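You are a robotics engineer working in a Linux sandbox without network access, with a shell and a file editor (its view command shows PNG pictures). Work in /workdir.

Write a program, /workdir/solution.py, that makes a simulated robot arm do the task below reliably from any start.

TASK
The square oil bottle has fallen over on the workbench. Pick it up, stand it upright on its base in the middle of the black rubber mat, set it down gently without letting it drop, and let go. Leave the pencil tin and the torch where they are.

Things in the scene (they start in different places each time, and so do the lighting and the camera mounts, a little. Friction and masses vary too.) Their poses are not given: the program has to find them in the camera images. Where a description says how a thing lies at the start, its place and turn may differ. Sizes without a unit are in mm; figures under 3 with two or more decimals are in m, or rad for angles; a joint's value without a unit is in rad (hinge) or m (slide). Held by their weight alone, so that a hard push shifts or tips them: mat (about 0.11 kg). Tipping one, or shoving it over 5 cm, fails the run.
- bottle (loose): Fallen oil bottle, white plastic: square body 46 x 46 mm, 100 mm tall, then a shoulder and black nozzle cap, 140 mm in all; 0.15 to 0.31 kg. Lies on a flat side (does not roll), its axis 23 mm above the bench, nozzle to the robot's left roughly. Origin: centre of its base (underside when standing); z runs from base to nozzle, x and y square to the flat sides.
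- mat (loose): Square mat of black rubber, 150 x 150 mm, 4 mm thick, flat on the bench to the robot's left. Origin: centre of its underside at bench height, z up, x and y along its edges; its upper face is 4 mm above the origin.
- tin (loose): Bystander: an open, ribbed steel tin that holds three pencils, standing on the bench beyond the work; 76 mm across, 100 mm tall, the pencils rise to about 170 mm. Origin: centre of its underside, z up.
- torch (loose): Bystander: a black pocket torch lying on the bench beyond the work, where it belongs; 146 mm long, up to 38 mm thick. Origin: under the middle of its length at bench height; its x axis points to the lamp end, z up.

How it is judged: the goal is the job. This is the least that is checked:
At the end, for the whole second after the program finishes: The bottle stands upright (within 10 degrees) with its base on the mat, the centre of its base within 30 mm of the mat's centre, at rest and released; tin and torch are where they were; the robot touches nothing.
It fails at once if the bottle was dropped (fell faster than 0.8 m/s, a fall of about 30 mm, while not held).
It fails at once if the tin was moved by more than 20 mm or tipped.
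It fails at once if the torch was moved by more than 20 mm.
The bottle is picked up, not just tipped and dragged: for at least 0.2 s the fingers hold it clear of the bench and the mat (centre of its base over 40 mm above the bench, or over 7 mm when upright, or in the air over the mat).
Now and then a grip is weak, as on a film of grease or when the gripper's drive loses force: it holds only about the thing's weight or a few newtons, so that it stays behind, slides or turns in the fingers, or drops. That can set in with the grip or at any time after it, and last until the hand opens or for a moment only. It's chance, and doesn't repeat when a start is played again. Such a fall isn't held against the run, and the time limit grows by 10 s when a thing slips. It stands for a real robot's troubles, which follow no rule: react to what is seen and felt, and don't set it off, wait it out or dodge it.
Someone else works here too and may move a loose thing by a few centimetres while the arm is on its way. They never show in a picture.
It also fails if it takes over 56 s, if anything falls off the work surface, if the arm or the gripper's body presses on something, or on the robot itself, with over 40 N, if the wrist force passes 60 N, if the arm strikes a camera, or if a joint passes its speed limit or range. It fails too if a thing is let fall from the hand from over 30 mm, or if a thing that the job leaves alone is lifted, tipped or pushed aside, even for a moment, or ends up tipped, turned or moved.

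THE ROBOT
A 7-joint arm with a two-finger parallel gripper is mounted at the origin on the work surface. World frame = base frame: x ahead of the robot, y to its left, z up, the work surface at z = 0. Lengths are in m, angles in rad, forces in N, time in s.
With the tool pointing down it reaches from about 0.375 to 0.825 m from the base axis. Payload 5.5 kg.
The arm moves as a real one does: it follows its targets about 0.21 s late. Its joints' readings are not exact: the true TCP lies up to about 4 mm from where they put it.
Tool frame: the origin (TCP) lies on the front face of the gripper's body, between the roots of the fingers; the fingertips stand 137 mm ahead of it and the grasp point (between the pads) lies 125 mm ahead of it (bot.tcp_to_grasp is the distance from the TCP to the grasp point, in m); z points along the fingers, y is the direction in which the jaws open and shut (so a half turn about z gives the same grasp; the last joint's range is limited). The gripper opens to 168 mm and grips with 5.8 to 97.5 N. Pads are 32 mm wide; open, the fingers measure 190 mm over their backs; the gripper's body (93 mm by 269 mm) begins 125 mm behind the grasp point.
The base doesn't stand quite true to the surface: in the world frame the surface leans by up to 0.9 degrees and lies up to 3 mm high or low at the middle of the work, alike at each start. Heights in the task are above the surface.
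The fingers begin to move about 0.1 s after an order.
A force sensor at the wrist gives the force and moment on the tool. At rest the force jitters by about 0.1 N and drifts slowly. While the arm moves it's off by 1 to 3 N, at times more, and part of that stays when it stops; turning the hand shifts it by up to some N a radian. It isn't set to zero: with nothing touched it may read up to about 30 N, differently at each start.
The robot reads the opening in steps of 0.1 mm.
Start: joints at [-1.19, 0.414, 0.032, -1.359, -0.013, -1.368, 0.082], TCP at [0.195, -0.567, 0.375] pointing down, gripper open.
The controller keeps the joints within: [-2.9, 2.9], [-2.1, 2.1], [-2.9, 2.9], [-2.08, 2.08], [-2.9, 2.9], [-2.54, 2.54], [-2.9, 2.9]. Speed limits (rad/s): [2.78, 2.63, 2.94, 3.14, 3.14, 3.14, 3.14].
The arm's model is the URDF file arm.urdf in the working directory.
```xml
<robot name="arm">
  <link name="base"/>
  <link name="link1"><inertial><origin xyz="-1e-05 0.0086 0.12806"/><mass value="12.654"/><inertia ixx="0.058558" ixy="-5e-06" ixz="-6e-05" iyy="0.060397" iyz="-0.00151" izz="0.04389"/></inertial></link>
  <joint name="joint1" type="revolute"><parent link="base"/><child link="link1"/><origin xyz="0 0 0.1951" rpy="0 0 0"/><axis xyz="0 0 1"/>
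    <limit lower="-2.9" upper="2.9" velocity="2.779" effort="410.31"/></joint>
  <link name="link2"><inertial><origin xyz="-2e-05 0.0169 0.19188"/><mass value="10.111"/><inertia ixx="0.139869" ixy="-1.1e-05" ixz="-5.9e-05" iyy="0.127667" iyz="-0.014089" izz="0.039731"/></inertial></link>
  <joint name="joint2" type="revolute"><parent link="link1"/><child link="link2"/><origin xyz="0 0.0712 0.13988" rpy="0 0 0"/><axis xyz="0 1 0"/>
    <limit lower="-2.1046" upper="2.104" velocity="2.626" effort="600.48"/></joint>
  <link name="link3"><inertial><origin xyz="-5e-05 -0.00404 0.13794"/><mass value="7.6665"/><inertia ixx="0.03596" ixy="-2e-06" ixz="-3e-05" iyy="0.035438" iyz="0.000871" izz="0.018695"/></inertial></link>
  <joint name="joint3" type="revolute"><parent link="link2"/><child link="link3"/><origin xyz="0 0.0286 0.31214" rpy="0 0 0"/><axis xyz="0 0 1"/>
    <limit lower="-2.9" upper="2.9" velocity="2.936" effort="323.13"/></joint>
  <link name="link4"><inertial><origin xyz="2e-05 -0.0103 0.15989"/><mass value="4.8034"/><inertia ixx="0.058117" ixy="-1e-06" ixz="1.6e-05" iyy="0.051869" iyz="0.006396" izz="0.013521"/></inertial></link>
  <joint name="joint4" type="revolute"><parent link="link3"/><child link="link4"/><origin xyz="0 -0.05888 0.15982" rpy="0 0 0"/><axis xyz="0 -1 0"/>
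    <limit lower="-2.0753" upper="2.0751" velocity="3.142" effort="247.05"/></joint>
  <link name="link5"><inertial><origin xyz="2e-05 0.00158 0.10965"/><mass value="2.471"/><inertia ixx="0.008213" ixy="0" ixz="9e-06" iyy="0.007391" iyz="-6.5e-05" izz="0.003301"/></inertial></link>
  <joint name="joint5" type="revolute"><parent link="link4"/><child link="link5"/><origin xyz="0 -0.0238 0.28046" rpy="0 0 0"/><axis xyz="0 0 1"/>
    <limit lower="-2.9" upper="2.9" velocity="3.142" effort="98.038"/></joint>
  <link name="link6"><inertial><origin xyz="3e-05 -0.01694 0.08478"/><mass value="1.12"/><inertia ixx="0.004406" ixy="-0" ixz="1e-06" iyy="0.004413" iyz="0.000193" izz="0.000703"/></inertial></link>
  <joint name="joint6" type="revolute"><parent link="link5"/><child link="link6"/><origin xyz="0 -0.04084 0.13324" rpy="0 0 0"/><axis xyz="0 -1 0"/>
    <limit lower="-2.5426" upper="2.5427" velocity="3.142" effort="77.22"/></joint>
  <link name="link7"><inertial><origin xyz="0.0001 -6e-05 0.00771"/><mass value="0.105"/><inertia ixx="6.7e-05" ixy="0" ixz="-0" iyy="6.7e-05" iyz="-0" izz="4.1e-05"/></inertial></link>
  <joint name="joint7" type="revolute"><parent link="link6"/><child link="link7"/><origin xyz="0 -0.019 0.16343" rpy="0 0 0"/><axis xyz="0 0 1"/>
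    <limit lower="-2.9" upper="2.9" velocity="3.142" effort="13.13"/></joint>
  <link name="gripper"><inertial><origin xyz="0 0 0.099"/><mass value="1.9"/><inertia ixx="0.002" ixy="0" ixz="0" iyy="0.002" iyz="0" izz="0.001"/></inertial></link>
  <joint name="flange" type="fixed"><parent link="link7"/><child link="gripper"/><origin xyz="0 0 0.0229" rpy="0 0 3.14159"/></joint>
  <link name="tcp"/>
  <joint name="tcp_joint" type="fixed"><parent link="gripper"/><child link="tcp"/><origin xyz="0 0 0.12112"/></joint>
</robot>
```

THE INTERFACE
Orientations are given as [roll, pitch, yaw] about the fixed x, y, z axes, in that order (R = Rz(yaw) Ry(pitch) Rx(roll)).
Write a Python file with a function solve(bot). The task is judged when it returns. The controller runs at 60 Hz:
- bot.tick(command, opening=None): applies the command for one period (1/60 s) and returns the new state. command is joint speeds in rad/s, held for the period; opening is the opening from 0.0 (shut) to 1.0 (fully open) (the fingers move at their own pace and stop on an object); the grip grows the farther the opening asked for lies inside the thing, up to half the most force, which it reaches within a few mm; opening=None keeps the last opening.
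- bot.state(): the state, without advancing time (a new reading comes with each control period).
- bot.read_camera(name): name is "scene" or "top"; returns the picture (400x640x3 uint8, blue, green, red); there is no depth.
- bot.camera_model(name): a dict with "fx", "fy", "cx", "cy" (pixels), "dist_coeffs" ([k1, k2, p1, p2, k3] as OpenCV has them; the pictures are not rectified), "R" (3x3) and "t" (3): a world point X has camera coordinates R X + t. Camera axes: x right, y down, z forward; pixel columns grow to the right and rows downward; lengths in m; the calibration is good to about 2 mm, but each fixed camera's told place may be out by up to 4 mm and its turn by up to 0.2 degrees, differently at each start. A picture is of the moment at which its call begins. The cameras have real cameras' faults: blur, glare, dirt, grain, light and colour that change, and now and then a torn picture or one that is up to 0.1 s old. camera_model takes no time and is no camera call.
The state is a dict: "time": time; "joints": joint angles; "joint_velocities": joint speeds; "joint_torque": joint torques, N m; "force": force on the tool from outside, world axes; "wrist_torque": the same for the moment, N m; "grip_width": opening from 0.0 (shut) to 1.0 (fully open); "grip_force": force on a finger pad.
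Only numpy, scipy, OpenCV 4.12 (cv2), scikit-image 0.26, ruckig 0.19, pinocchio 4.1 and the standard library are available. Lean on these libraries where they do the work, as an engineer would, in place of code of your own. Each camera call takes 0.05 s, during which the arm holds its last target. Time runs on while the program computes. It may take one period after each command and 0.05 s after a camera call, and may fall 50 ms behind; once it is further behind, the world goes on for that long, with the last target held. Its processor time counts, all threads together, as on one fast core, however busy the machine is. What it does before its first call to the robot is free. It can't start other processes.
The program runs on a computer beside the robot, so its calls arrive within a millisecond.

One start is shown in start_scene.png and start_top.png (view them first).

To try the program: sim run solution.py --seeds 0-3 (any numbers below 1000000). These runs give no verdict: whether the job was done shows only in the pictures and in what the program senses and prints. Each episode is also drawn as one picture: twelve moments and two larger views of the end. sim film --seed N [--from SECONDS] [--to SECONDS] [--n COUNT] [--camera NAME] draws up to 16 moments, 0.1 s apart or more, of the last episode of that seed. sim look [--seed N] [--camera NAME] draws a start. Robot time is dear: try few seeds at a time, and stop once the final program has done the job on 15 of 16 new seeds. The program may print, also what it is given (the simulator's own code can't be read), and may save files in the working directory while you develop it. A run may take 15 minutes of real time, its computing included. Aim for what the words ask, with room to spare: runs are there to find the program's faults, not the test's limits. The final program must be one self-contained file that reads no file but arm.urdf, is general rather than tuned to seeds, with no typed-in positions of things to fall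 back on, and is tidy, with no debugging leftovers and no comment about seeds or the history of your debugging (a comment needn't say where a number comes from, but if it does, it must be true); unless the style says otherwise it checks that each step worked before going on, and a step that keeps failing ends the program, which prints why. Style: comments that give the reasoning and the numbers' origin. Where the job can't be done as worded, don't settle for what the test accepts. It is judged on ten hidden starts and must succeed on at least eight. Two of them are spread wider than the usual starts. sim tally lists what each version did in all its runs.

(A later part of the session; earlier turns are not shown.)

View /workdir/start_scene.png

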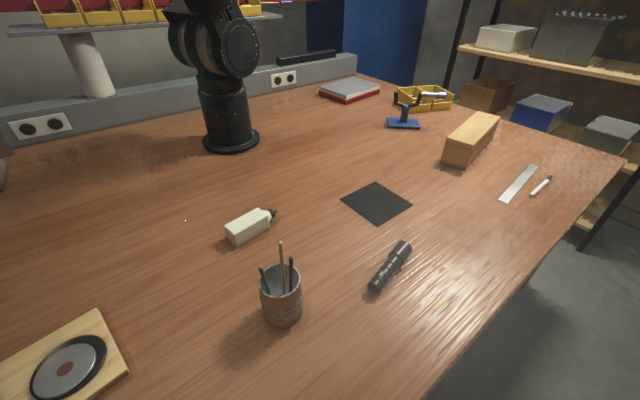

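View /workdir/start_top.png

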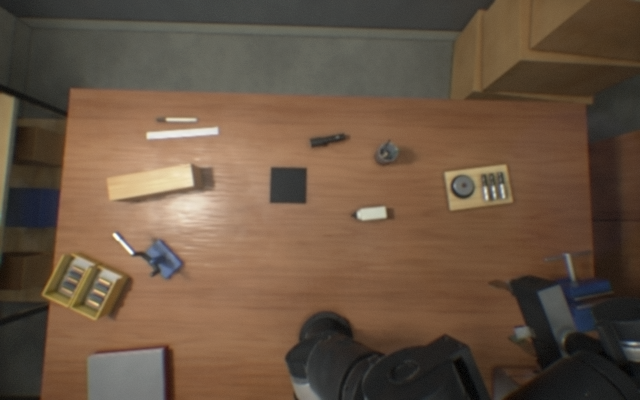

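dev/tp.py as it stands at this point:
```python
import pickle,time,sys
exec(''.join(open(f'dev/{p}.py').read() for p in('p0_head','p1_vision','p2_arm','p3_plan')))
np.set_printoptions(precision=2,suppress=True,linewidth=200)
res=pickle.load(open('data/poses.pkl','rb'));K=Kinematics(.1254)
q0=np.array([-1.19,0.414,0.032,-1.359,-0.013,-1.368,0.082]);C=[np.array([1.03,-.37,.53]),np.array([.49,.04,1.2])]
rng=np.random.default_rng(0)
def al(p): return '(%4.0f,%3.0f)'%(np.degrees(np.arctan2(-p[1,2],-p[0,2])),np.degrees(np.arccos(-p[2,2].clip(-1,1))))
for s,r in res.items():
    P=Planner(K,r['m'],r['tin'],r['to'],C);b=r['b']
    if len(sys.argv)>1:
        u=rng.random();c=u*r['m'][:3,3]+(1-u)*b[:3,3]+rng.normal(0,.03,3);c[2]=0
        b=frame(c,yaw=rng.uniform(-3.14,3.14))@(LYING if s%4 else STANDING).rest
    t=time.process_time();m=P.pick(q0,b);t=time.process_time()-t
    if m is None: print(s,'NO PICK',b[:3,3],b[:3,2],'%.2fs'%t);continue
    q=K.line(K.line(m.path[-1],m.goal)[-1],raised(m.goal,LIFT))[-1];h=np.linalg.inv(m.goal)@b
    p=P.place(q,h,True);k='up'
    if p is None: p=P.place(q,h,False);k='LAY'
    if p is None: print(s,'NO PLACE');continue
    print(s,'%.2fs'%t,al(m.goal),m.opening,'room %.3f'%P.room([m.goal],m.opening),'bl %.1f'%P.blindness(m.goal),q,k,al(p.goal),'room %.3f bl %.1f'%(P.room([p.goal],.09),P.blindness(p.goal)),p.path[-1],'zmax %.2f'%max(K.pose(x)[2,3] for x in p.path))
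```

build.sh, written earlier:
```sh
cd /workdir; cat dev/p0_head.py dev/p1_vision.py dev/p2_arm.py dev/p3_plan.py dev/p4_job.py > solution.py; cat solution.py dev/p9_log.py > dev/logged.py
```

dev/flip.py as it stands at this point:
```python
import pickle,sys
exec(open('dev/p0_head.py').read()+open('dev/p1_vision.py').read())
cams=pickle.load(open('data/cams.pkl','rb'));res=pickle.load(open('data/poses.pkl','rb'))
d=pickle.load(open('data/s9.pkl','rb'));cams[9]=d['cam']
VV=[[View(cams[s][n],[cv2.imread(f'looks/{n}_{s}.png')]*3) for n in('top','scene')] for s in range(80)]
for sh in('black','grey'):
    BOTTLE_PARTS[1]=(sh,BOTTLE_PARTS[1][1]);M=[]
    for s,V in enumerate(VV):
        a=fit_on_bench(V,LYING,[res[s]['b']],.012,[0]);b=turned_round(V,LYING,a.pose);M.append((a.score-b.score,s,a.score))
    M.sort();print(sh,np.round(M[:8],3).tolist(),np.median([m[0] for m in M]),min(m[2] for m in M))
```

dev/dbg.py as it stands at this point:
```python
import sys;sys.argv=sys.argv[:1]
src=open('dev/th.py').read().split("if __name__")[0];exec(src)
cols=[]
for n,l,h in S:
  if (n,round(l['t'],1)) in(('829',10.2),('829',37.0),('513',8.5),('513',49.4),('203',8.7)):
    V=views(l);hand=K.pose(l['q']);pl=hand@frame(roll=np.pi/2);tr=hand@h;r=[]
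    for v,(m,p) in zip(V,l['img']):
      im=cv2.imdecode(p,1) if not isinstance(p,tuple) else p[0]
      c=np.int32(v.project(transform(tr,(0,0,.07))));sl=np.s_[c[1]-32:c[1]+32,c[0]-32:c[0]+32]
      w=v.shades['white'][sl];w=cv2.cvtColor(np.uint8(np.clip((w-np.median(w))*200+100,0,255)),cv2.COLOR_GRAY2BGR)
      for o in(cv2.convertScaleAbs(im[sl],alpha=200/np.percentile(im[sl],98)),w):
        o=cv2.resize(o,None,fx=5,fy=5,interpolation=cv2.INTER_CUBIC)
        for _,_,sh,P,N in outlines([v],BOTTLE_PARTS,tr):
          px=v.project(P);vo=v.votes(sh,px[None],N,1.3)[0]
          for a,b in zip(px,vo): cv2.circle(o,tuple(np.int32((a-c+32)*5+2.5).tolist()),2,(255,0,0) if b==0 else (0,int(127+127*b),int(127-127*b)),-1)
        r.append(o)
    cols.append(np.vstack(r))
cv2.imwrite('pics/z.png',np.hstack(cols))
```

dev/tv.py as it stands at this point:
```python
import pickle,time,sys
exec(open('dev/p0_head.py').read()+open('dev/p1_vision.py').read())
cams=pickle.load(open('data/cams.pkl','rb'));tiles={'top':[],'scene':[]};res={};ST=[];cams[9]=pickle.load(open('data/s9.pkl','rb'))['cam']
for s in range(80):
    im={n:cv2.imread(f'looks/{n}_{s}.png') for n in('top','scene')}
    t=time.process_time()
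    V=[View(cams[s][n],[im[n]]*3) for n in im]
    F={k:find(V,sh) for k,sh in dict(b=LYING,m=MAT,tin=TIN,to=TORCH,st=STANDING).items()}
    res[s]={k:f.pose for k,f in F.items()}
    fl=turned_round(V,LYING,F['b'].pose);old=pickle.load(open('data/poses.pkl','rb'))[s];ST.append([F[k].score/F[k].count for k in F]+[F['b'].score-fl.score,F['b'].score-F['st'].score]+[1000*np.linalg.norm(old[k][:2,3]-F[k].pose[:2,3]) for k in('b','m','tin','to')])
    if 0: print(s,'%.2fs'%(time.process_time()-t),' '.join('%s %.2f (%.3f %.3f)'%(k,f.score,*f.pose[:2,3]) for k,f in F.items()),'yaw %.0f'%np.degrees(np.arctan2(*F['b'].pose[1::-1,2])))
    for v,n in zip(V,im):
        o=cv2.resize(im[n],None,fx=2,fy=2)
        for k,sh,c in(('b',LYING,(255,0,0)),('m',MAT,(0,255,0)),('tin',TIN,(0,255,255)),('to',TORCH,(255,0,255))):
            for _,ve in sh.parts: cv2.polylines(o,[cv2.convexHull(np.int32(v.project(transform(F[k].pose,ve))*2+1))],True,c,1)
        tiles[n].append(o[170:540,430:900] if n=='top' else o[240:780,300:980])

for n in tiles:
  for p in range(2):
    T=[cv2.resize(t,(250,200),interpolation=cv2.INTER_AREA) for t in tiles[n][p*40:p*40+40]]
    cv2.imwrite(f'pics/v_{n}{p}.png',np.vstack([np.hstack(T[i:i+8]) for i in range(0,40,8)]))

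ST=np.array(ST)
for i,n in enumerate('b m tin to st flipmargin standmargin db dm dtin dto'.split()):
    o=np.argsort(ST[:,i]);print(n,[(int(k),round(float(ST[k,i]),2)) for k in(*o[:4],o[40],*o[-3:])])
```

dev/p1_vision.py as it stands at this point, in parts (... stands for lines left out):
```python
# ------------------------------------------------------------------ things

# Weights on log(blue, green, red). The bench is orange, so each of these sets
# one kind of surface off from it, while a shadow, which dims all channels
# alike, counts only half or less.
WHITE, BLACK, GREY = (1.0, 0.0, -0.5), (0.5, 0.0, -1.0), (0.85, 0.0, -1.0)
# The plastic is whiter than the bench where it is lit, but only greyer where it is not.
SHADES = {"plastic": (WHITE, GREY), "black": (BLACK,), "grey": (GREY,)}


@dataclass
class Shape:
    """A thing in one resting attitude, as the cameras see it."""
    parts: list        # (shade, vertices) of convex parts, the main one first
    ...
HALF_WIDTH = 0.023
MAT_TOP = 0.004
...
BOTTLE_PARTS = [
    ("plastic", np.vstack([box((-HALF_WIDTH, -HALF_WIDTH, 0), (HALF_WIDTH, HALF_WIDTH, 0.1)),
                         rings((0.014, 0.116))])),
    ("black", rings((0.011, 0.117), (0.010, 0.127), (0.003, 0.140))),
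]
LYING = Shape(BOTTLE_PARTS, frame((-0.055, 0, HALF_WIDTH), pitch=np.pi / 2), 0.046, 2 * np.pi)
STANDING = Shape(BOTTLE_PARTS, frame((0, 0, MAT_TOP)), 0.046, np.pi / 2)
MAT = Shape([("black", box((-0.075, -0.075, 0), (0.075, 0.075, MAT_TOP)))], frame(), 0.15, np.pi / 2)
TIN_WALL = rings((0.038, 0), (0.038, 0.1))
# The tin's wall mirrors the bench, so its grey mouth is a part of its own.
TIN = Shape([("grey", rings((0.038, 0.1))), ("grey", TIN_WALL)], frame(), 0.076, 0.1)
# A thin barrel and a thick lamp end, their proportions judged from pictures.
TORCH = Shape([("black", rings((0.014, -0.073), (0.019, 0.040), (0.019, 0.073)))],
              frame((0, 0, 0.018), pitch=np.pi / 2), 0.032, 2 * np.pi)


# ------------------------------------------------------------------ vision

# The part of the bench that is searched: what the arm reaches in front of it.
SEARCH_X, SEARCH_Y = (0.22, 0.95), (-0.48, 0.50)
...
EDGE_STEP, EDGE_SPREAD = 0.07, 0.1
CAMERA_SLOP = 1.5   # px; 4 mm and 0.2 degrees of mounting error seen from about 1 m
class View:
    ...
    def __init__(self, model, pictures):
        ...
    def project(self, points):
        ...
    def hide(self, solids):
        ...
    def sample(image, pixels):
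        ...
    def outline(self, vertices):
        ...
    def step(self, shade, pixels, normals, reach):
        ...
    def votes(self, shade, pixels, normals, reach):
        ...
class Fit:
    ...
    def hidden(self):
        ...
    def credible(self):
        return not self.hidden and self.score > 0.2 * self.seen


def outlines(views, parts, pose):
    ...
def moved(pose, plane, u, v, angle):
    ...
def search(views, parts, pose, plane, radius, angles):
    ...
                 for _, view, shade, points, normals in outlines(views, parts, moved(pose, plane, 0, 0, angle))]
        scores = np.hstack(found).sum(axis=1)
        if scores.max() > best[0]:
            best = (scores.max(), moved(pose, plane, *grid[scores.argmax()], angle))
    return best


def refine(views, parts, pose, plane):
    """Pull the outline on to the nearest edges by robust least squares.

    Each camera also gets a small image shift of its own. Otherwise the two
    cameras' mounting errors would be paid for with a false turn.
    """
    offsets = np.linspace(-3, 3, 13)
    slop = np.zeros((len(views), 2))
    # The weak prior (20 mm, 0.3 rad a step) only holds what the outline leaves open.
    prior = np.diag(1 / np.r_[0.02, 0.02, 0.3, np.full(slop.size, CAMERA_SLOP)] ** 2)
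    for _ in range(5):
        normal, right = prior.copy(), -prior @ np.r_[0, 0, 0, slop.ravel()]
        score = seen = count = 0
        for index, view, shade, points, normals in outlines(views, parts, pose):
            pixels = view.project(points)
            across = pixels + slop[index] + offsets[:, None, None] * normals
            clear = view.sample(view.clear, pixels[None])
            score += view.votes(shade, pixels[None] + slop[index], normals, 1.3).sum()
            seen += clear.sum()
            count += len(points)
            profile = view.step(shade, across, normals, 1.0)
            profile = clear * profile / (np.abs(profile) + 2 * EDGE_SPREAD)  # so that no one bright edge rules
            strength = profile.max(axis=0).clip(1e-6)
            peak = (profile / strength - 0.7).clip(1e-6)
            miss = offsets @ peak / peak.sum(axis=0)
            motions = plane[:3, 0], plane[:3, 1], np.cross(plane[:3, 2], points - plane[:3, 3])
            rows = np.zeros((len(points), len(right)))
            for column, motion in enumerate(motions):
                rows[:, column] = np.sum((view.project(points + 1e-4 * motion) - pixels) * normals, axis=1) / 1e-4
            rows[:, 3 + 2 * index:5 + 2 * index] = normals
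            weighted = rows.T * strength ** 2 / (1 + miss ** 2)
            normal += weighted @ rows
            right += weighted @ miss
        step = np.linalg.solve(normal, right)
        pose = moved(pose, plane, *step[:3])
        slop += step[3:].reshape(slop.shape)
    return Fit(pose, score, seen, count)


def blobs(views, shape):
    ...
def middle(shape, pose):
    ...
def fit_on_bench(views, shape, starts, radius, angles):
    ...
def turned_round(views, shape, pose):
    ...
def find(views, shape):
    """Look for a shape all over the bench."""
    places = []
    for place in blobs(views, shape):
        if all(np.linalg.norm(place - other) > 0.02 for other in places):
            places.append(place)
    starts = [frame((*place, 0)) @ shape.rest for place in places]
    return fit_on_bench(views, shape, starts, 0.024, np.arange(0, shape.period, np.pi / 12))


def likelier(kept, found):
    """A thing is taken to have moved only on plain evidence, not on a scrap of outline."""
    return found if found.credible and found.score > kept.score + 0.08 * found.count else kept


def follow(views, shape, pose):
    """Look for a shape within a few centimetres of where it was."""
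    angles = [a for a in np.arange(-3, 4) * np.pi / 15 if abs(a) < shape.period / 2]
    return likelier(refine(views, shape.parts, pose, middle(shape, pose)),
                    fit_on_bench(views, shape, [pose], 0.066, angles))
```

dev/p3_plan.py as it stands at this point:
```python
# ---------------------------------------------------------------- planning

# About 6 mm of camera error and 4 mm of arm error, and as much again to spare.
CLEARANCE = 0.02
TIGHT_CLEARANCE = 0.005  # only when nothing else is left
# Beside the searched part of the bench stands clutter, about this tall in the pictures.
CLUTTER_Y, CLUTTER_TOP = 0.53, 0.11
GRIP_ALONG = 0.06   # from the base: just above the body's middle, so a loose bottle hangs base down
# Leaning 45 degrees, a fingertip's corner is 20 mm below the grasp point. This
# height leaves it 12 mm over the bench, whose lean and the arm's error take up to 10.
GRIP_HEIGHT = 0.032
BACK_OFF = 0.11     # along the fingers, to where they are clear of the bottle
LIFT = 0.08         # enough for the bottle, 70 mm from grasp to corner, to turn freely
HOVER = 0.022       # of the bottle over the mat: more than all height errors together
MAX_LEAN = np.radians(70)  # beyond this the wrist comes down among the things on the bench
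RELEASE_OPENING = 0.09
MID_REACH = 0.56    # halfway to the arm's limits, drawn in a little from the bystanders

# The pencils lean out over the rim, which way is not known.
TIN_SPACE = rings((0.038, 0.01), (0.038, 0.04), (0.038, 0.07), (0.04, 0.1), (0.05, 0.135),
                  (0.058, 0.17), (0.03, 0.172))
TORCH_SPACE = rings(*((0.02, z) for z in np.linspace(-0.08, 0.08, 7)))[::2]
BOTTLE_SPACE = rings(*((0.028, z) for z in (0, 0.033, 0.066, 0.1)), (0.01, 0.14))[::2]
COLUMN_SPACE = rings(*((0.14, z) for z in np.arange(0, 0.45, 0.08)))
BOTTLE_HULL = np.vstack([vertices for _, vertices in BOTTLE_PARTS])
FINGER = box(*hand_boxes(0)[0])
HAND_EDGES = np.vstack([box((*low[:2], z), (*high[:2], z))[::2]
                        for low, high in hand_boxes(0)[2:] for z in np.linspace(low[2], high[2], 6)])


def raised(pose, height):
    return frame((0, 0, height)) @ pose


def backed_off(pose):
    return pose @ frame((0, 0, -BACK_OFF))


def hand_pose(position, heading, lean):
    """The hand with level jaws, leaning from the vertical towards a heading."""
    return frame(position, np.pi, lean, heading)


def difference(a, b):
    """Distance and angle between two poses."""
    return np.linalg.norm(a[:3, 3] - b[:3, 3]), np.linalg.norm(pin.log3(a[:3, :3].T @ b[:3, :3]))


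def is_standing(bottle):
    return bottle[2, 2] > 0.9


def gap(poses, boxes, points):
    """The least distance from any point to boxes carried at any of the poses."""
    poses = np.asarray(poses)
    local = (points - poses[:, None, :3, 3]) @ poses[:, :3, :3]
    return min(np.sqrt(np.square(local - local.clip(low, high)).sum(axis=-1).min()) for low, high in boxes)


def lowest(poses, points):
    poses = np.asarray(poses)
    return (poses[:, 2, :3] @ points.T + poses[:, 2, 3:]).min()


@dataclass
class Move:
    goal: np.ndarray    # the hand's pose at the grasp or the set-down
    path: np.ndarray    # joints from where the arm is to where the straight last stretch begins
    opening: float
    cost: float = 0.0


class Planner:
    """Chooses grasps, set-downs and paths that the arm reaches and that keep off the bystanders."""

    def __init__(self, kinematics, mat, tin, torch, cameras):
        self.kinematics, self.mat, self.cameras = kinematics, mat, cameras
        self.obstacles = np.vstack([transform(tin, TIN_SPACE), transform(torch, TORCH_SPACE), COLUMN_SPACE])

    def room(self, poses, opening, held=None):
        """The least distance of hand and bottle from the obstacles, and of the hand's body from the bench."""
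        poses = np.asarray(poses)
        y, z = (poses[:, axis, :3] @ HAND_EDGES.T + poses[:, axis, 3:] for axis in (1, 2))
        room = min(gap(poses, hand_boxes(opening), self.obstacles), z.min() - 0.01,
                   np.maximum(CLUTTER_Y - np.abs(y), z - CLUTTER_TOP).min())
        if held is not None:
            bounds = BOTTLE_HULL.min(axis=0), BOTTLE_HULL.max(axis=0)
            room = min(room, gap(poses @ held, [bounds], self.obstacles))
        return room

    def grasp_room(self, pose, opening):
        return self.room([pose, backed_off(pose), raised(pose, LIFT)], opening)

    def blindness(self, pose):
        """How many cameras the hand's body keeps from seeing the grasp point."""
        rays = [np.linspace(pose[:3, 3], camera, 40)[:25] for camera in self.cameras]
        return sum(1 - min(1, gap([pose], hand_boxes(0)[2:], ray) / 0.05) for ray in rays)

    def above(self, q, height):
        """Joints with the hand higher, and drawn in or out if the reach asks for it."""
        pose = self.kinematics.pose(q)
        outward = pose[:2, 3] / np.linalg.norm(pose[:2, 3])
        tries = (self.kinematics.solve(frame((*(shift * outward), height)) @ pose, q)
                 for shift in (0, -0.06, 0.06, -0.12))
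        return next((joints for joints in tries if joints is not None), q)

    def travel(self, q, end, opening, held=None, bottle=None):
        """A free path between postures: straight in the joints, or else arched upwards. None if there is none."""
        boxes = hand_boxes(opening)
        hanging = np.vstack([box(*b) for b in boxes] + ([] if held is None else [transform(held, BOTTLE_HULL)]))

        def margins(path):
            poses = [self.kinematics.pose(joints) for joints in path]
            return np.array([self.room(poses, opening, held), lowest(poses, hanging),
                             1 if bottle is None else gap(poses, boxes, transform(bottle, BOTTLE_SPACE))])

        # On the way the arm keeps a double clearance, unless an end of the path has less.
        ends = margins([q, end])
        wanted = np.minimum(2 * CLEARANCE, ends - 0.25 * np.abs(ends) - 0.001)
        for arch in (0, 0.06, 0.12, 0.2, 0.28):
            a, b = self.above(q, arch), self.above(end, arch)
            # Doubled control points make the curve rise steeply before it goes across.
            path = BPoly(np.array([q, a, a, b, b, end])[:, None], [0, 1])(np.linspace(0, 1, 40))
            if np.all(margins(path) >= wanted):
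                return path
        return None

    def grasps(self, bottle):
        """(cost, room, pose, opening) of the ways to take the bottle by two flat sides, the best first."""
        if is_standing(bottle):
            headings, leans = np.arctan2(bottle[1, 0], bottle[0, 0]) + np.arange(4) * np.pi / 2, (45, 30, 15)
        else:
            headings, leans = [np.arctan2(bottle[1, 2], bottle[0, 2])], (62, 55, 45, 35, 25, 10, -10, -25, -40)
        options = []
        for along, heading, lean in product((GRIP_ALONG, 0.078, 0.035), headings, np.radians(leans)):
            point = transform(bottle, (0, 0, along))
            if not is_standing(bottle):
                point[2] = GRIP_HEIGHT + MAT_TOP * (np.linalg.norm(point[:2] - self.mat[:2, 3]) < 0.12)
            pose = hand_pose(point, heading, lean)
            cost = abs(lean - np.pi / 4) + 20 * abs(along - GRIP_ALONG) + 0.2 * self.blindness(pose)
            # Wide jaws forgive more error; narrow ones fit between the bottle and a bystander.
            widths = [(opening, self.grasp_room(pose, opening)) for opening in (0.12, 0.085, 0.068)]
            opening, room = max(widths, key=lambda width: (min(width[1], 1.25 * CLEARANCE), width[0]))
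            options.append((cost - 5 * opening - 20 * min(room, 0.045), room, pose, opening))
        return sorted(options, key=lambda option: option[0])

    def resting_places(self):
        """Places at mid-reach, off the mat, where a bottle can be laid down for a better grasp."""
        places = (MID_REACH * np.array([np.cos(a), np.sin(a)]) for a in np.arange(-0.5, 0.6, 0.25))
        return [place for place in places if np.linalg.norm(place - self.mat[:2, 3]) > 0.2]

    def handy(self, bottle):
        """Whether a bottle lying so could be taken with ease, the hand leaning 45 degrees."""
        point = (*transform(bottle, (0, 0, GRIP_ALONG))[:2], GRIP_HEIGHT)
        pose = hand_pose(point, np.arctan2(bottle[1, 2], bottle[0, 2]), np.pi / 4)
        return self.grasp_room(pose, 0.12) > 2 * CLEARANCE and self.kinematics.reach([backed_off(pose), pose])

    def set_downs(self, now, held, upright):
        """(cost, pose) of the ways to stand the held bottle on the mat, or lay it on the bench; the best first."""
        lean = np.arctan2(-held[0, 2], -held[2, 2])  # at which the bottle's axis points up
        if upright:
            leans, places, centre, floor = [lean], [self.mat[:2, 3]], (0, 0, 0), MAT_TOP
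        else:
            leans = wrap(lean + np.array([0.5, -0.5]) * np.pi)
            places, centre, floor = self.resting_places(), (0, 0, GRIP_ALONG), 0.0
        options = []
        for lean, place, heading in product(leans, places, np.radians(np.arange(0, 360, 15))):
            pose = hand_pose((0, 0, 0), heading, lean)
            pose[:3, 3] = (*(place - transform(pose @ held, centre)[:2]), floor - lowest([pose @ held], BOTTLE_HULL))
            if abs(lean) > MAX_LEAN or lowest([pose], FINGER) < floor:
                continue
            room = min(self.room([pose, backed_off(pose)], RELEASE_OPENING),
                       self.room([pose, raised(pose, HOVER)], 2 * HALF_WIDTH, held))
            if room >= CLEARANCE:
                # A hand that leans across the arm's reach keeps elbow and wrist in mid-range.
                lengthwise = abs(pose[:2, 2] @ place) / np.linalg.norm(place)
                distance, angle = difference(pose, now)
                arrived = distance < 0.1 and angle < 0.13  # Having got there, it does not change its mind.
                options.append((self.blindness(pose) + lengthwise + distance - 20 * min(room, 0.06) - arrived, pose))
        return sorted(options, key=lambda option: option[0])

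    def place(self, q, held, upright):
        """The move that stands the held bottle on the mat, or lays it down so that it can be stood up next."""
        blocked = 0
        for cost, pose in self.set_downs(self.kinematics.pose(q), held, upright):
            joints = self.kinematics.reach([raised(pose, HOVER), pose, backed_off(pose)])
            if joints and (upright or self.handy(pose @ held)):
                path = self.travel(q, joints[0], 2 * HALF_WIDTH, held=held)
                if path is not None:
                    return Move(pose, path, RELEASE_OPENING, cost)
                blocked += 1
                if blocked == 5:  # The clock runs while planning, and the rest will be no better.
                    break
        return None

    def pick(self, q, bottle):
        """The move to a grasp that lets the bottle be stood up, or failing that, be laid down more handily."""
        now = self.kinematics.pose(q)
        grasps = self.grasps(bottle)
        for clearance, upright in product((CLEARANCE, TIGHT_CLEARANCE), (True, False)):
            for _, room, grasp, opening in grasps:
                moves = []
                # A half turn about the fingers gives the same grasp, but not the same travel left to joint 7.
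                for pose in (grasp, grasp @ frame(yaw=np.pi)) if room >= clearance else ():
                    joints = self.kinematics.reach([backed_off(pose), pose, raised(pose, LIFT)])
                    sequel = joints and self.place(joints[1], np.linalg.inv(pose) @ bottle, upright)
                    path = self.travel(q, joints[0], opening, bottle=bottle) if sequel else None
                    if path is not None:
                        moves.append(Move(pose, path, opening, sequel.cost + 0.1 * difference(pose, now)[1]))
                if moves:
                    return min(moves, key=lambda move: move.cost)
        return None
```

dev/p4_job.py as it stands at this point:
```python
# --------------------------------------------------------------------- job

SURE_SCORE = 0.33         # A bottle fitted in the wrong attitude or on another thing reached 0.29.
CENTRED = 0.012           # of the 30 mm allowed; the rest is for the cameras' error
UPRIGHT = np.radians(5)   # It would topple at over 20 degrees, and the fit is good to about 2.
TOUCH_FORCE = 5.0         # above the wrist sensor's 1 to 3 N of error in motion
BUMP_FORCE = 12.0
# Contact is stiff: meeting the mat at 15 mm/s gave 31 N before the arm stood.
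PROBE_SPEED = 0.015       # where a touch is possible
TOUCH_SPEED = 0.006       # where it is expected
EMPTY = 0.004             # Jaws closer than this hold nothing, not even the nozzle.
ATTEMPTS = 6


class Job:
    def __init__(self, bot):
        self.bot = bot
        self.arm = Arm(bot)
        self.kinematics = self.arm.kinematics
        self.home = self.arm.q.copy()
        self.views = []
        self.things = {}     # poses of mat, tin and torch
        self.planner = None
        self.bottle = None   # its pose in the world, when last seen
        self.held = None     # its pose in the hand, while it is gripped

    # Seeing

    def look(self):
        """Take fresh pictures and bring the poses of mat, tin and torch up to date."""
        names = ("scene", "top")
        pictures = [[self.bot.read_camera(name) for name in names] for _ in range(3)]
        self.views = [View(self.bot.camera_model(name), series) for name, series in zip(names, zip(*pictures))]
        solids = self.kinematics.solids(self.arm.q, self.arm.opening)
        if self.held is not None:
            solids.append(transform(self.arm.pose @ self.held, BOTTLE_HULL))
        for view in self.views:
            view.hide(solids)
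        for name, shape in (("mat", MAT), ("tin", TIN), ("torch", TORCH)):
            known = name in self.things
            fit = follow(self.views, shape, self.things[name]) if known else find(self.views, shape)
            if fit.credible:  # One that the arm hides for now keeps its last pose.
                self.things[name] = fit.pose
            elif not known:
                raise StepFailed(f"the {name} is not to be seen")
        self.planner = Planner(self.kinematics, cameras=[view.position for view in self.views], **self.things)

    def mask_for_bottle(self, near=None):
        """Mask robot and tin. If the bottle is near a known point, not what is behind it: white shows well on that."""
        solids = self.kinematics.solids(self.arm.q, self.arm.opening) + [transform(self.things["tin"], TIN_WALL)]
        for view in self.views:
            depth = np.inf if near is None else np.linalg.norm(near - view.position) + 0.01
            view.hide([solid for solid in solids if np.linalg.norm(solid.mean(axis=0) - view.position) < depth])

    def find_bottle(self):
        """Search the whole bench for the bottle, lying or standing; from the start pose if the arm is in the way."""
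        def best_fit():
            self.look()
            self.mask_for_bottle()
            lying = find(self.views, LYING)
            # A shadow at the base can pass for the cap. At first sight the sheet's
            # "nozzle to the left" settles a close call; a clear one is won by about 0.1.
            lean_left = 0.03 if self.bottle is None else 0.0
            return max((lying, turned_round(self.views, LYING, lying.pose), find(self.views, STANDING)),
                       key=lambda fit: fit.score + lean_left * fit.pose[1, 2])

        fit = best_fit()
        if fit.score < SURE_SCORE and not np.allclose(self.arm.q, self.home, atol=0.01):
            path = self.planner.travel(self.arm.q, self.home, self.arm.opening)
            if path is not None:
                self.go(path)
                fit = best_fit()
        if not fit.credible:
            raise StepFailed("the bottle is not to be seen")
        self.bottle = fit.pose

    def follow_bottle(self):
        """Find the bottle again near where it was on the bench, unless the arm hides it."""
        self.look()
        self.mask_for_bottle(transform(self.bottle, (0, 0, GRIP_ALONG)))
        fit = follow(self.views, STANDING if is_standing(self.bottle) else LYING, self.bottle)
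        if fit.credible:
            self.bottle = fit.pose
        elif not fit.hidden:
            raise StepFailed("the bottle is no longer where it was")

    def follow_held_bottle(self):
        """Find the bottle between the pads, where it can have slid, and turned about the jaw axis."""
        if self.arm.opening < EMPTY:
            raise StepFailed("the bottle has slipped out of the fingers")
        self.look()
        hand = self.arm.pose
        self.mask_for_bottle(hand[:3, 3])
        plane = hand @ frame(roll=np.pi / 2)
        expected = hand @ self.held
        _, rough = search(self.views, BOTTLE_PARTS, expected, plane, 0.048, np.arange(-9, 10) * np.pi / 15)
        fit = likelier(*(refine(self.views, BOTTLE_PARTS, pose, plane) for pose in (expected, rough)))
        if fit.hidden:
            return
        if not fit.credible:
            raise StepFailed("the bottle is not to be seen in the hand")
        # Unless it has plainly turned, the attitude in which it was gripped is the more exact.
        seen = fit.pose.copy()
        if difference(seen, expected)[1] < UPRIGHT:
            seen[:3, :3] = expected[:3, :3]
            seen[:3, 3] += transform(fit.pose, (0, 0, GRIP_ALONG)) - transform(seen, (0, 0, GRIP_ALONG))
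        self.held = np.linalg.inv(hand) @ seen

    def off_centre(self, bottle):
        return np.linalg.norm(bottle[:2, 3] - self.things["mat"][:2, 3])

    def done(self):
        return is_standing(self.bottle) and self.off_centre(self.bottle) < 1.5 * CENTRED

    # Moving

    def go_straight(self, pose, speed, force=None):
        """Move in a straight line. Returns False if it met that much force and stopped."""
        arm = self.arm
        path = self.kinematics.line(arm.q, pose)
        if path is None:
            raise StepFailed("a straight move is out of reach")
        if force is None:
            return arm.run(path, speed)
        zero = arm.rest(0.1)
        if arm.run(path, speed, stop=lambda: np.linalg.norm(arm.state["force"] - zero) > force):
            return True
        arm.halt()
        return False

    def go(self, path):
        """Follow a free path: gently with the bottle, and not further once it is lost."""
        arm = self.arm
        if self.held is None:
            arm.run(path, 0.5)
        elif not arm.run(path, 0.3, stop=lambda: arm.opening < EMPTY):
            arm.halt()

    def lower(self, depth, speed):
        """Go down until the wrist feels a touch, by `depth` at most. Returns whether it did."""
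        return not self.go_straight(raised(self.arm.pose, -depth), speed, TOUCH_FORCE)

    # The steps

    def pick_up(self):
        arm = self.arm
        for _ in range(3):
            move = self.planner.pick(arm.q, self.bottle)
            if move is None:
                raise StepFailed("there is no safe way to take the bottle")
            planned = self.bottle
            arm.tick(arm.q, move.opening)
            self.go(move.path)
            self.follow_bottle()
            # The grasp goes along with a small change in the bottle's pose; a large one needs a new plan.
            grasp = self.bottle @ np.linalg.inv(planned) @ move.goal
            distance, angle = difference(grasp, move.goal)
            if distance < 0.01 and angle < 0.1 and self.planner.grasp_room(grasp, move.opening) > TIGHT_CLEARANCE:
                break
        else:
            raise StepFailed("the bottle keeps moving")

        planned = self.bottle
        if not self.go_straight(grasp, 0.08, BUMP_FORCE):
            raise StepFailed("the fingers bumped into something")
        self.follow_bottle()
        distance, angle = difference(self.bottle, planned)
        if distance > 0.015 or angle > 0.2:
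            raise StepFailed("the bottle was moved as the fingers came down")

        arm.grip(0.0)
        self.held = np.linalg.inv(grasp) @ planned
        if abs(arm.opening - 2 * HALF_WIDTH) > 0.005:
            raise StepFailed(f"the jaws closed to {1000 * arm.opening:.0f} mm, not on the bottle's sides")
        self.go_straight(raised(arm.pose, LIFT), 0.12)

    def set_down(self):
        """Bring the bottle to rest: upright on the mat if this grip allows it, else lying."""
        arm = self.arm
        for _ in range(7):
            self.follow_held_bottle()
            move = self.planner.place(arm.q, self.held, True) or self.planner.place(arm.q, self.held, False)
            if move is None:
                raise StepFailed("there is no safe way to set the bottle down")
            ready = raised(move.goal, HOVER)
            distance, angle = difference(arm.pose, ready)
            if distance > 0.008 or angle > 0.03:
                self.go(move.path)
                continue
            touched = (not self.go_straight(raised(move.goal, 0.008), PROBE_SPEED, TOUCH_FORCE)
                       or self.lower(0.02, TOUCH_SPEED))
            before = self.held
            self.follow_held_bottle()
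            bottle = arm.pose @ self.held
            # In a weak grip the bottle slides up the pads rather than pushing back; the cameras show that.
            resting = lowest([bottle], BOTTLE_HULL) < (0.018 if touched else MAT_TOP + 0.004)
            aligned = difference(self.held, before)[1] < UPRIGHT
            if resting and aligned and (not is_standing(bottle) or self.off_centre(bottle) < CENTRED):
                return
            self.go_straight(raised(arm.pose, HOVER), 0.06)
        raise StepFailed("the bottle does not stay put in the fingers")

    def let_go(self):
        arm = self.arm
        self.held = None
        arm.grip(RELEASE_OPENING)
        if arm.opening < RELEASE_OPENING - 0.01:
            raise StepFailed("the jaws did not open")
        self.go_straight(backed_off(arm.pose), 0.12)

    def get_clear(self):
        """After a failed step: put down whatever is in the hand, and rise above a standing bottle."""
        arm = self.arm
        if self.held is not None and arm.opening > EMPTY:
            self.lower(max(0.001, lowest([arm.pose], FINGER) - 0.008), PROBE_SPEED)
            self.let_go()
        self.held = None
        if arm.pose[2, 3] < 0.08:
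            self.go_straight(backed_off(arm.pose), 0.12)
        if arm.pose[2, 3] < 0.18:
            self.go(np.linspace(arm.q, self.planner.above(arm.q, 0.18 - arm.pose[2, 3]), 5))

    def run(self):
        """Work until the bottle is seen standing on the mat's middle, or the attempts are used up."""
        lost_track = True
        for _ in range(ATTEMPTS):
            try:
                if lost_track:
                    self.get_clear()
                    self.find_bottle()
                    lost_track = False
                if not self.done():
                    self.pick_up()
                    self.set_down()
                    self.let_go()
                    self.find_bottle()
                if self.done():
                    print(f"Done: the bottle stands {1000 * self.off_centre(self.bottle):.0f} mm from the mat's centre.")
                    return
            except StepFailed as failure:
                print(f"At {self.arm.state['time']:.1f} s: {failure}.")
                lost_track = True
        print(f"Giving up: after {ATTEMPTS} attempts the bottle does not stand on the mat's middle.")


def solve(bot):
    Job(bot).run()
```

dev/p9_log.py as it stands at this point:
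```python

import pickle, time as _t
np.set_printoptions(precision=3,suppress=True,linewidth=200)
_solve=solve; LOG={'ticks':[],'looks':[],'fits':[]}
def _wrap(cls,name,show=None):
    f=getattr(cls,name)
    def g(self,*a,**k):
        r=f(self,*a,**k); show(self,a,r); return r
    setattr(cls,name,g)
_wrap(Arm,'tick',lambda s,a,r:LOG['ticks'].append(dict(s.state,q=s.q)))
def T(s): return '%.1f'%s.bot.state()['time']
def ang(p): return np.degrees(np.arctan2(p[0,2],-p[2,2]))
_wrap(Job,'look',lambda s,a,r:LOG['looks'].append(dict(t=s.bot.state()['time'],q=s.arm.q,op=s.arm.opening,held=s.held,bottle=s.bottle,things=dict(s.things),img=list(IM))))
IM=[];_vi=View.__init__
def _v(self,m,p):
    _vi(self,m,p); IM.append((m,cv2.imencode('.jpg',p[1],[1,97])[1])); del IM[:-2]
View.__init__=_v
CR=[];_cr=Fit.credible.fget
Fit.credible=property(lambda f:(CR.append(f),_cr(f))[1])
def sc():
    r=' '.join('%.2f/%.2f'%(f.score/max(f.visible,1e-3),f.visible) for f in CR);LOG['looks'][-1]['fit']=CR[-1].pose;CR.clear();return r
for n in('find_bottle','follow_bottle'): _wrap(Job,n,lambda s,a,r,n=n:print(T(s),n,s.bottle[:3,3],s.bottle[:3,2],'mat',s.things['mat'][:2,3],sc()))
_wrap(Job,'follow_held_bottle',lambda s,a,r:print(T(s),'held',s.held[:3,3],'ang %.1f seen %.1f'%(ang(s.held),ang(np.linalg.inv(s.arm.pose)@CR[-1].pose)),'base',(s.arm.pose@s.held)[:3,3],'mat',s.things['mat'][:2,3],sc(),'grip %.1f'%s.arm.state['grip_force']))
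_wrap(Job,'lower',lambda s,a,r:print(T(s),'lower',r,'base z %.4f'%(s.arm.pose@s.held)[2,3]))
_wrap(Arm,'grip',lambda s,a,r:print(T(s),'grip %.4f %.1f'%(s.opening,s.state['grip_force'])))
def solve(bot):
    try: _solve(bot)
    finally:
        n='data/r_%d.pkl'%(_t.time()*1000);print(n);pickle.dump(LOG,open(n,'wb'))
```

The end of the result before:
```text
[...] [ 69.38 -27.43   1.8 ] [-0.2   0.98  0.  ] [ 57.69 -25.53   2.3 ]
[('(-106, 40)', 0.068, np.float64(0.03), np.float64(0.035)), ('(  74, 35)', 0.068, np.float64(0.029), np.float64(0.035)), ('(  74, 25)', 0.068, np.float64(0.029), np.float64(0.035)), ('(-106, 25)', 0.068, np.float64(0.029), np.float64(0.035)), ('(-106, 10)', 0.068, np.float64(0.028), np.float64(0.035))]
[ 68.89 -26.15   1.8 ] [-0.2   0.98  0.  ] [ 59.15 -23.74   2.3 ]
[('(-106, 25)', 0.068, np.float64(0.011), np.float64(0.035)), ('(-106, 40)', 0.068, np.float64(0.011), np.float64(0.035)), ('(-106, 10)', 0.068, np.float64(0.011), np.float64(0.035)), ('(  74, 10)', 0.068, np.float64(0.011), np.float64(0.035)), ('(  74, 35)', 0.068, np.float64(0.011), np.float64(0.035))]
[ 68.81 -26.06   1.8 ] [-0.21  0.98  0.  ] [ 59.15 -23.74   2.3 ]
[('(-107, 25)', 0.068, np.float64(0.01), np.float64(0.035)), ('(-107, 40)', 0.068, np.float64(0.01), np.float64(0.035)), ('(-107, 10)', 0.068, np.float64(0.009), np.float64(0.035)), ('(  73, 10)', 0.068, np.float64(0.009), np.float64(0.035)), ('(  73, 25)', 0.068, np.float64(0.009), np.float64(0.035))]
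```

```bash
cd /workdir; cat > dev/dbg.py <<'E'
import pickle
exec(open('solution.py').read())
cams=pickle.load(open('data/cams.pkl','rb'));res=pickle.load(open('data/poses.pkl','rb'))
T=[]
for s in(2,3,79,37,46,65,39,64):
    r=[];V=[View(cams[s][n],[cv2.imread(f'looks/{n}_{s}.png')]*3) for n in('scene','top')];f=find(V,TORCH)
    for v,n in zip(V,('scene','top')):
        o=cv2.imread(f'looks/{n}_{s}.png');k=2.5 if n=='scene' else 4;o=cv2.resize(o,None,fx=k,fy=k,interpolation=cv2.INTER_CUBIC)
        for _,ve in TORCH.parts: cv2.polylines(o,[cv2.convexHull(np.int32(v.project(transform(f.pose,ve))*k+k/2))],True,(255,0,255),1)
        x,y=np.int32(v.project(f.pose[:3,3])*k);r.append(cv2.copyMakeBorder(o,0,200,0,0,0)[y-120:y+120,x-120:x+120])
    T.append(np.vstack(r))
cv2.imwrite('pics/z.png',np.hstack(T))
E
python dev/dbg.py
```

View /workdir/pics/z.png

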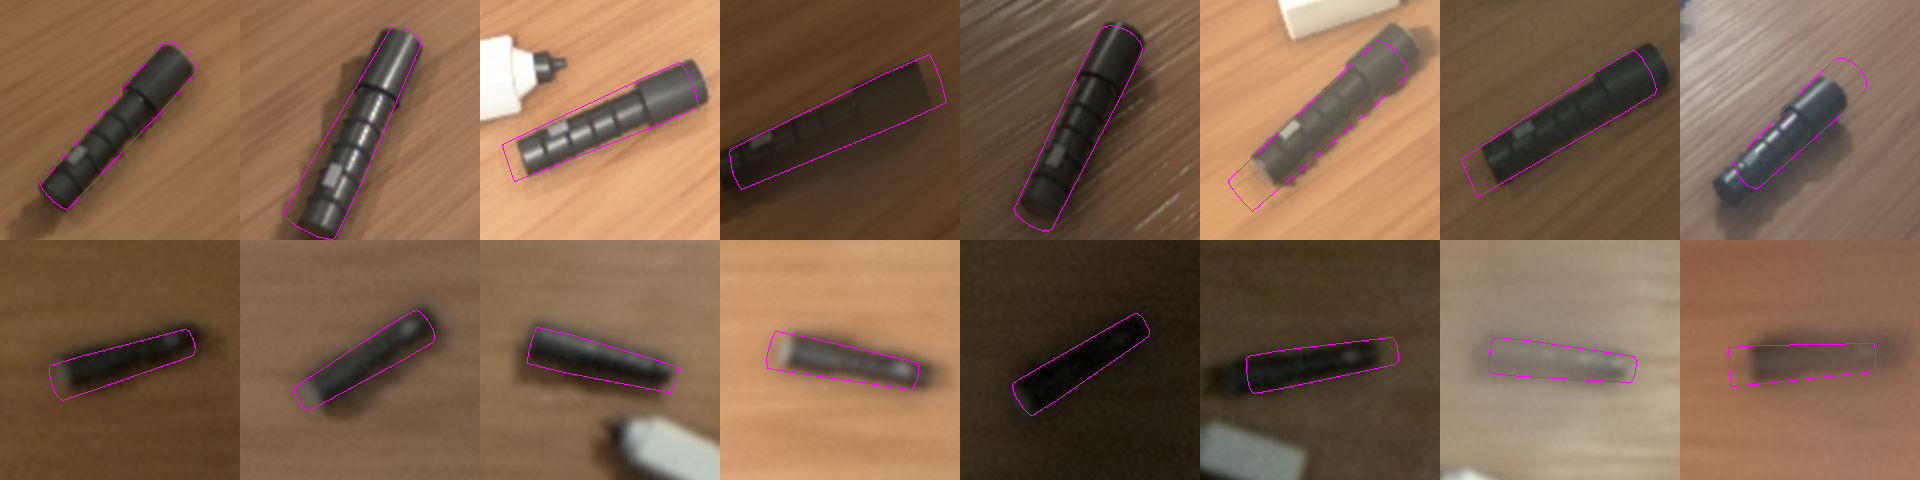

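```bash
cd /workdir; python - <<'E'
s=open('dev/p1_vision.py').read()
s=s.replace('''    return fit_on_bench(views, shape, starts, 0.024, np.arange(0, shape.period, np.pi / 12))
''','''    pose = fit_on_bench(views, shape, starts, 0.024, np.arange(0, shape.period, np.pi / 12)).pose
    # A long thing's patch may peak at one end, so search once more around its middle, both ways round.
    starts = [pose, moved(pose, middle(shape, pose), 0, 0, np.pi)]
    return fit_on_bench(views, shape, starts, 0.036, [-0.07, 0.0, 0.07])
''')
s=s.replace('''SHADES = {"plastic": (WHITE, GREY), "black": (BLACK,), "grey": (GREY,)}''','''SHADES = {"plastic": (WHITE, GREY), "black": (BLACK,), "metal": (GREY, BLACK)}''').replace('("grey", ','("metal", ').replace('TORCH = Shape([("black"','TORCH = Shape([("metal"')
s=s.replace("def refine(views, parts, pose, plane):","def refine(views, parts, pose, plane, turn=0.3):")
s=s.replace("(20 mm, 0.3 rad a step)","(20 mm and `turn` a step)").replace("np.r_[0.02, 0.02, 0.3,","np.r_[0.02, 0.02, turn,")
a=s.index("def likelier(")
s=s[:a]+'''def follow(views, shape, pose):
    """Look for a shape within a few centimetres of where it was."""
    angles = [a for a in np.arange(-3, 4) * np.pi / 15 if abs(a) < shape.period / 2]
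    kept = refine(views, shape.parts, pose, middle(shape, pose))
    found = fit_on_bench(views, shape, [pose], 0.066, angles)
    return found if found.beats(kept, 8) else kept


'''
s=s.replace('''        return not self.hidden and self.score > 0.2 * self.seen
''','''        """True fits averaged over 0.25 a point on trial pictures, even in glare or gloom."""
        return not self.hidden and self.score > 0.15 * self.seen

    def beats(self, other, votes):
        """A change of pose is believed only on plain evidence, not on a scrap of outline."""
        return self.credible and self.score > other.score + votes
''')
open('dev/p1_vision.py','w').write(s)

s=open('dev/p3_plan.py').read()
s=s.replace("HOVER = 0.022       # of the bottle over the mat: more than all height errors together","HOVER = 0.055       # of the bottle over the mat: as far as it can slide down and still be gripped")
open('dev/p3_plan.py','w').write(s)

s=open('dev/p4_job.py').read()
s=s.replace("SURE_SCORE = 0.33         # A bottle fitted in the wrong attitude or on another thing reached 0.29.\n","")
s=s.replace("if fit.score < SURE_SCORE and","if fit.score < SURE * fit.count and")
s=s.replace("CENTRED = 0.012 ","SURE = 0.5                # votes a point; a bottle fitted in the wrong attitude reached 0.47 on trial pictures\nCENTRED = 0.012 ")
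s=s.replace('''            # "nozzle to the left" settles a close call; a clear one is won by about 0.1.
            lean_left = 0.03 if''','''            # "nozzle to the left" settles a close call; a clear one is won by about 24 votes.
            lean_left = 6.0 if''')
s=s.replace("UPRIGHT = np.radians(5)   # It would topple at over 20 degrees, and the fit is good to about 2.\n","")
a=s.index("    def follow_held_bottle");b=s.index("    def off_centre")
s=s[:a]+'''    def follow_held_bottle(self):
        """Find the bottle between the pads, where it can have slid, and turned about the jaw axis.

        The pose in which it was gripped is more exact than a fit between the fingers, and
        stands unless the pictures plainly contradict it. Returns whether they showed it at all.
        """
        self.check_grip()
        self.look()
        hand = self.arm.pose
        self.mask_for_bottle(hand[:3, 3])
        plane = hand @ frame(roll=np.pi / 2)
        expected = hand @ self.held
        _, rough = search(self.views, BOTTLE_PARTS, expected, plane, 0.054, np.arange(-9, 10) * np.pi / 15)
        unturned = refine(self.views, BOTTLE_PARTS, expected, plane, turn=1e-4)
        turned = max((refine(self.views, BOTTLE_PARTS, pose, plane) for pose in (expected, rough)),
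                     key=lambda fit: fit.score)
        # Seen end on, a lying bottle gave false turns up to 12 votes ahead; an upright one gave none.
        if turned.beats(unturned, 6 if is_standing(expected) else 15):
            self.held = np.linalg.inv(hand) @ turned.pose
            return True
        if unturned.credible and difference(unturned.pose, expected)[0] > 0.011:  # Without a slip it reached 10 mm.
            self.held = np.linalg.inv(hand) @ unturned.pose
        return unturned.credible

'''+s[b:]
s=s.replace('''    # Moving
''','''    def gripping(self):
        return abs(self.arm.opening - 2 * HALF_WIDTH) < 0.005

    def check_grip(self):
        if not self.gripping():
            raise StepFailed(f"the jaws are {1000 * self.arm.opening:.0f} mm apart, not on the bottle's flat sides")

    # Moving
''')
s=s.replace("stop=lambda: arm.opening < EMPTY","stop=lambda: not self.gripping()")
s=s.replace('''        if abs(arm.opening - 2 * HALF_WIDTH) > 0.005:
            raise StepFailed(f"the jaws closed to {1000 * arm.opening:.0f} mm, not on the bottle's sides")
        self.go_straight(raised(arm.pose, LIFT), 0.12)
''','''        self.check_grip()
        self.go_straight(raised(arm.pose, LIFT), 0.12)
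        self.check_grip()
''')
a=s.index("    def set_down(self)");b=s.index("    def let_go")
s=s[:a]+'''    def set_down(self):
        """Bring the bottle to rest: upright on the mat if this grip allows it, else lying."""
        arm = self.arm
        seen = False
        for _ in range(6):
            move = self.planner.place(arm.q, self.held, True) or self.planner.place(arm.q, self.held, False)
            if move is None:
                raise StepFailed("there is no safe way to set the bottle down")
            distance, angle = difference(arm.pose, raised(move.goal, HOVER))
            if distance > 0.02 or angle > 0.05:
                self.go(move.path)
                seen = self.follow_held_bottle()
                continue

            # Ever slower as a touch gets likelier: the heights are uncertain by up to 10 mm, and a slide by 11.
            stages = ((0.024, 0.07 if seen else PROBE_SPEED), (0.008, PROBE_SPEED), (-0.014, TOUCH_SPEED))
            touched = not all(self.go_straight(raised(move.goal, height), speed, TOUCH_FORCE) for height, speed in stages)
            before = self.held
            seen = self.follow_held_bottle()
            bottle = arm.pose @ self.held
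            # In a weak grip the bottle slides up the pads rather than pushing back.
            resting = lowest([bottle], BOTTLE_HULL) < (0.022 if touched else MAT_TOP + 0.004)
            square = difference(self.held, before)[1] < SQUARE
            if resting and square and (not is_standing(bottle) or self.off_centre(bottle) < CENTRED):
                return
            self.go_straight(raised(arm.pose, HOVER), 0.08)
            seen = self.follow_held_bottle()
        raise StepFailed("the bottle does not stay put in the fingers")

'''+s[b:]
s=s.replace("CENTRED = 0.012           # of the 30 mm allowed; the rest is for the cameras' error\n","CENTRED = 0.018           # of the 30 mm allowed; the rest is for the cameras' error\nSQUARE = np.radians(6)    # From this tilt the bottle settles on its base; it topples from about 22 degrees.\n").replace("1.5 * CENTRED","CENTRED")
s=s.replace('''    def lower(self, depth, speed):
        """Go down until the wrist feels a touch, by `depth` at most. Returns whether it did."""
        return not self.go_straight(raised(self.arm.pose, -depth), speed, TOUCH_FORCE)

''','')
s=s.replace("self.lower(max(0.001, lowest([arm.pose], FINGER) - 0.008), PROBE_SPEED)","self.go_straight(raised(arm.pose, min(0.0, 0.008 - lowest([arm.pose], FINGER))), PROBE_SPEED, TOUCH_FORCE)")
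open('dev/p4_job.py','w').write(s)

s=open('dev/p9_log.py').read()
s=s.replace("_wrap(Job,'lower',lambda s,a,r:print(T(s),'lower',r,'base z %.4f'%(s.arm.pose@s.held)[2,3]))","_wrap(Job,'go_straight',lambda s,a,r:r or print(T(s),'touch at speed',a[1],'z %.4f'%(s.arm.pose[2,3] if s.held is None else lowest([s.arm.pose@s.held],BOTTLE_HULL))))")
s=s.replace("'%.2f/%.2f'%(f.score/max(f.visible,1e-3),f.visible)","'%.0f/%.0f/%d'%(f.score,f.seen,f.count)")
s=s.replace("(CR.append(f),_cr(f))[1]","((CR and CR[-1] is f) or CR.append(f),_cr(f))[1]")
s=s.replace("        n='data/r_","        w=[(t['time'],t['grip_force']) for t in LOG['ticks'] if .04<t['grip_width']*.168<.0462 and t['grip_force']<40];print('weak ticks',len(w),np.array(w[::max(1,len(w)//8)]).round(1).tolist())\n        n='data/r_")
open('dev/p9_log.py','w').write(s)
E
sh dev/build.sh; export OMP_NUM_THREADS=1; python dev/tv.py; python dev/dbg.py; python dev/tp.py | grep -E "NO|LAY"; python dev/tp.py r | grep NO
```

View /workdir/pics/z.png

```text
b [(56, 0.43), (75, 0.47), (64, 0.48), (62, 0.52), (73, 0.92), (69, 0.98), (19, 0.98), (22, 0.99)]
m [(43, 0.77), (56, 0.79), (48, 0.8), (0, 0.81), (41, 0.97), (46, 0.99), (28, 0.99), (38, 0.99)]
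tin [(56, 0.36), (26, 0.39), (11, 0.41), (31, 0.42), (32, 0.68), (66, 0.82), (39, 0.83), (34, 0.86)]
to [(56, 0.42), (37, 0.59), (44, 0.6), (43, 0.64), (53, 0.91), (63, 0.97), (28, 0.97), (69, 0.99)]
st [(70, -0.08), (79, -0.08), (33, -0.07), (72, -0.06), (5, 0.15), (52, 0.45), (69, 0.46), (12, 0.47)]
flipmargin [(76, 3.2), (9, 7.45), (13, 7.77), (69, 11.98), (74, 23.92), (11, 34.18), (73, 35.96), (79, 40.19)]
standmargin [(64, 19.16), (46, 19.76), (12, 20.86), (1, 22.42), (14, 56.44), (0, 88.55), (32, 92.79), (79, 112.1)]
db [(15, 0.02), (14, 0.02), (69, 0.03), (28, 0.04), (75, 0.18), (1, 1.0), (43, 1.54), (9, 1.9)]
dm [(0, 0.0), (59, 0.01), (51, 0.02), (1, 0.03), (23, 0.53), (66, 3.04), (34, 3.72), (68, 4.15)]
dtin [(38, 0.18), (70, 0.26), (16, 0.27), (67, 0.29), (11, 1.3), (26, 3.04), (45, 3.62), (9, 5.6)]
dto [(69, 0.05), (15, 0.06), (55, 0.1), (43, 0.13), (56, 3.54), (71, 20.11), (65, 21.41), (64, 550.41)]
27 0.10s (-114, 25) 0.12 room 0.069 bl 0.7 [-0.62  0.73  0.   -1.23  0.44 -1.3   1.22] LAY (-105, 25) room 0.099 bl 0.7 [-0.73  0.65  0.   -1.46  0.41 -1.26  0.94] zmax 0.11
41 0.15s ( 126, 10) 0.12 room 0.137 bl 1.0 [ 0.51  0.36 -0.5  -1.95  0.03 -0.78  0.97] LAY (  90, 10) room 0.120 bl 1.0 [ 0.21  0.5   0.   -1.72 -0.21 -0.98  1.9 ] zmax 0.11
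50 0.15s ( 124, 10) 0.12 room 0.137 bl 1.0 [ 0.41  0.39 -0.5  -1.91  0.06 -0.78  0.88] LAY (-135, 10) room 0.084 bl 0.9 [-0.56  0.46  0.   -1.72  0.21 -0.94 -1.46] zmax 0.11
51 0.12s (-131, 40) 0.12 room 0.031 bl 0.0 [-0.78  0.59  0.   -1.63  0.79 -1.12  1.08] LAY (  90, 40) room 0.026 bl 0.7 [ 0.45  0.7  -0.5  -1.95 -0.62 -0.69 -1.01] zmax 0.17
```

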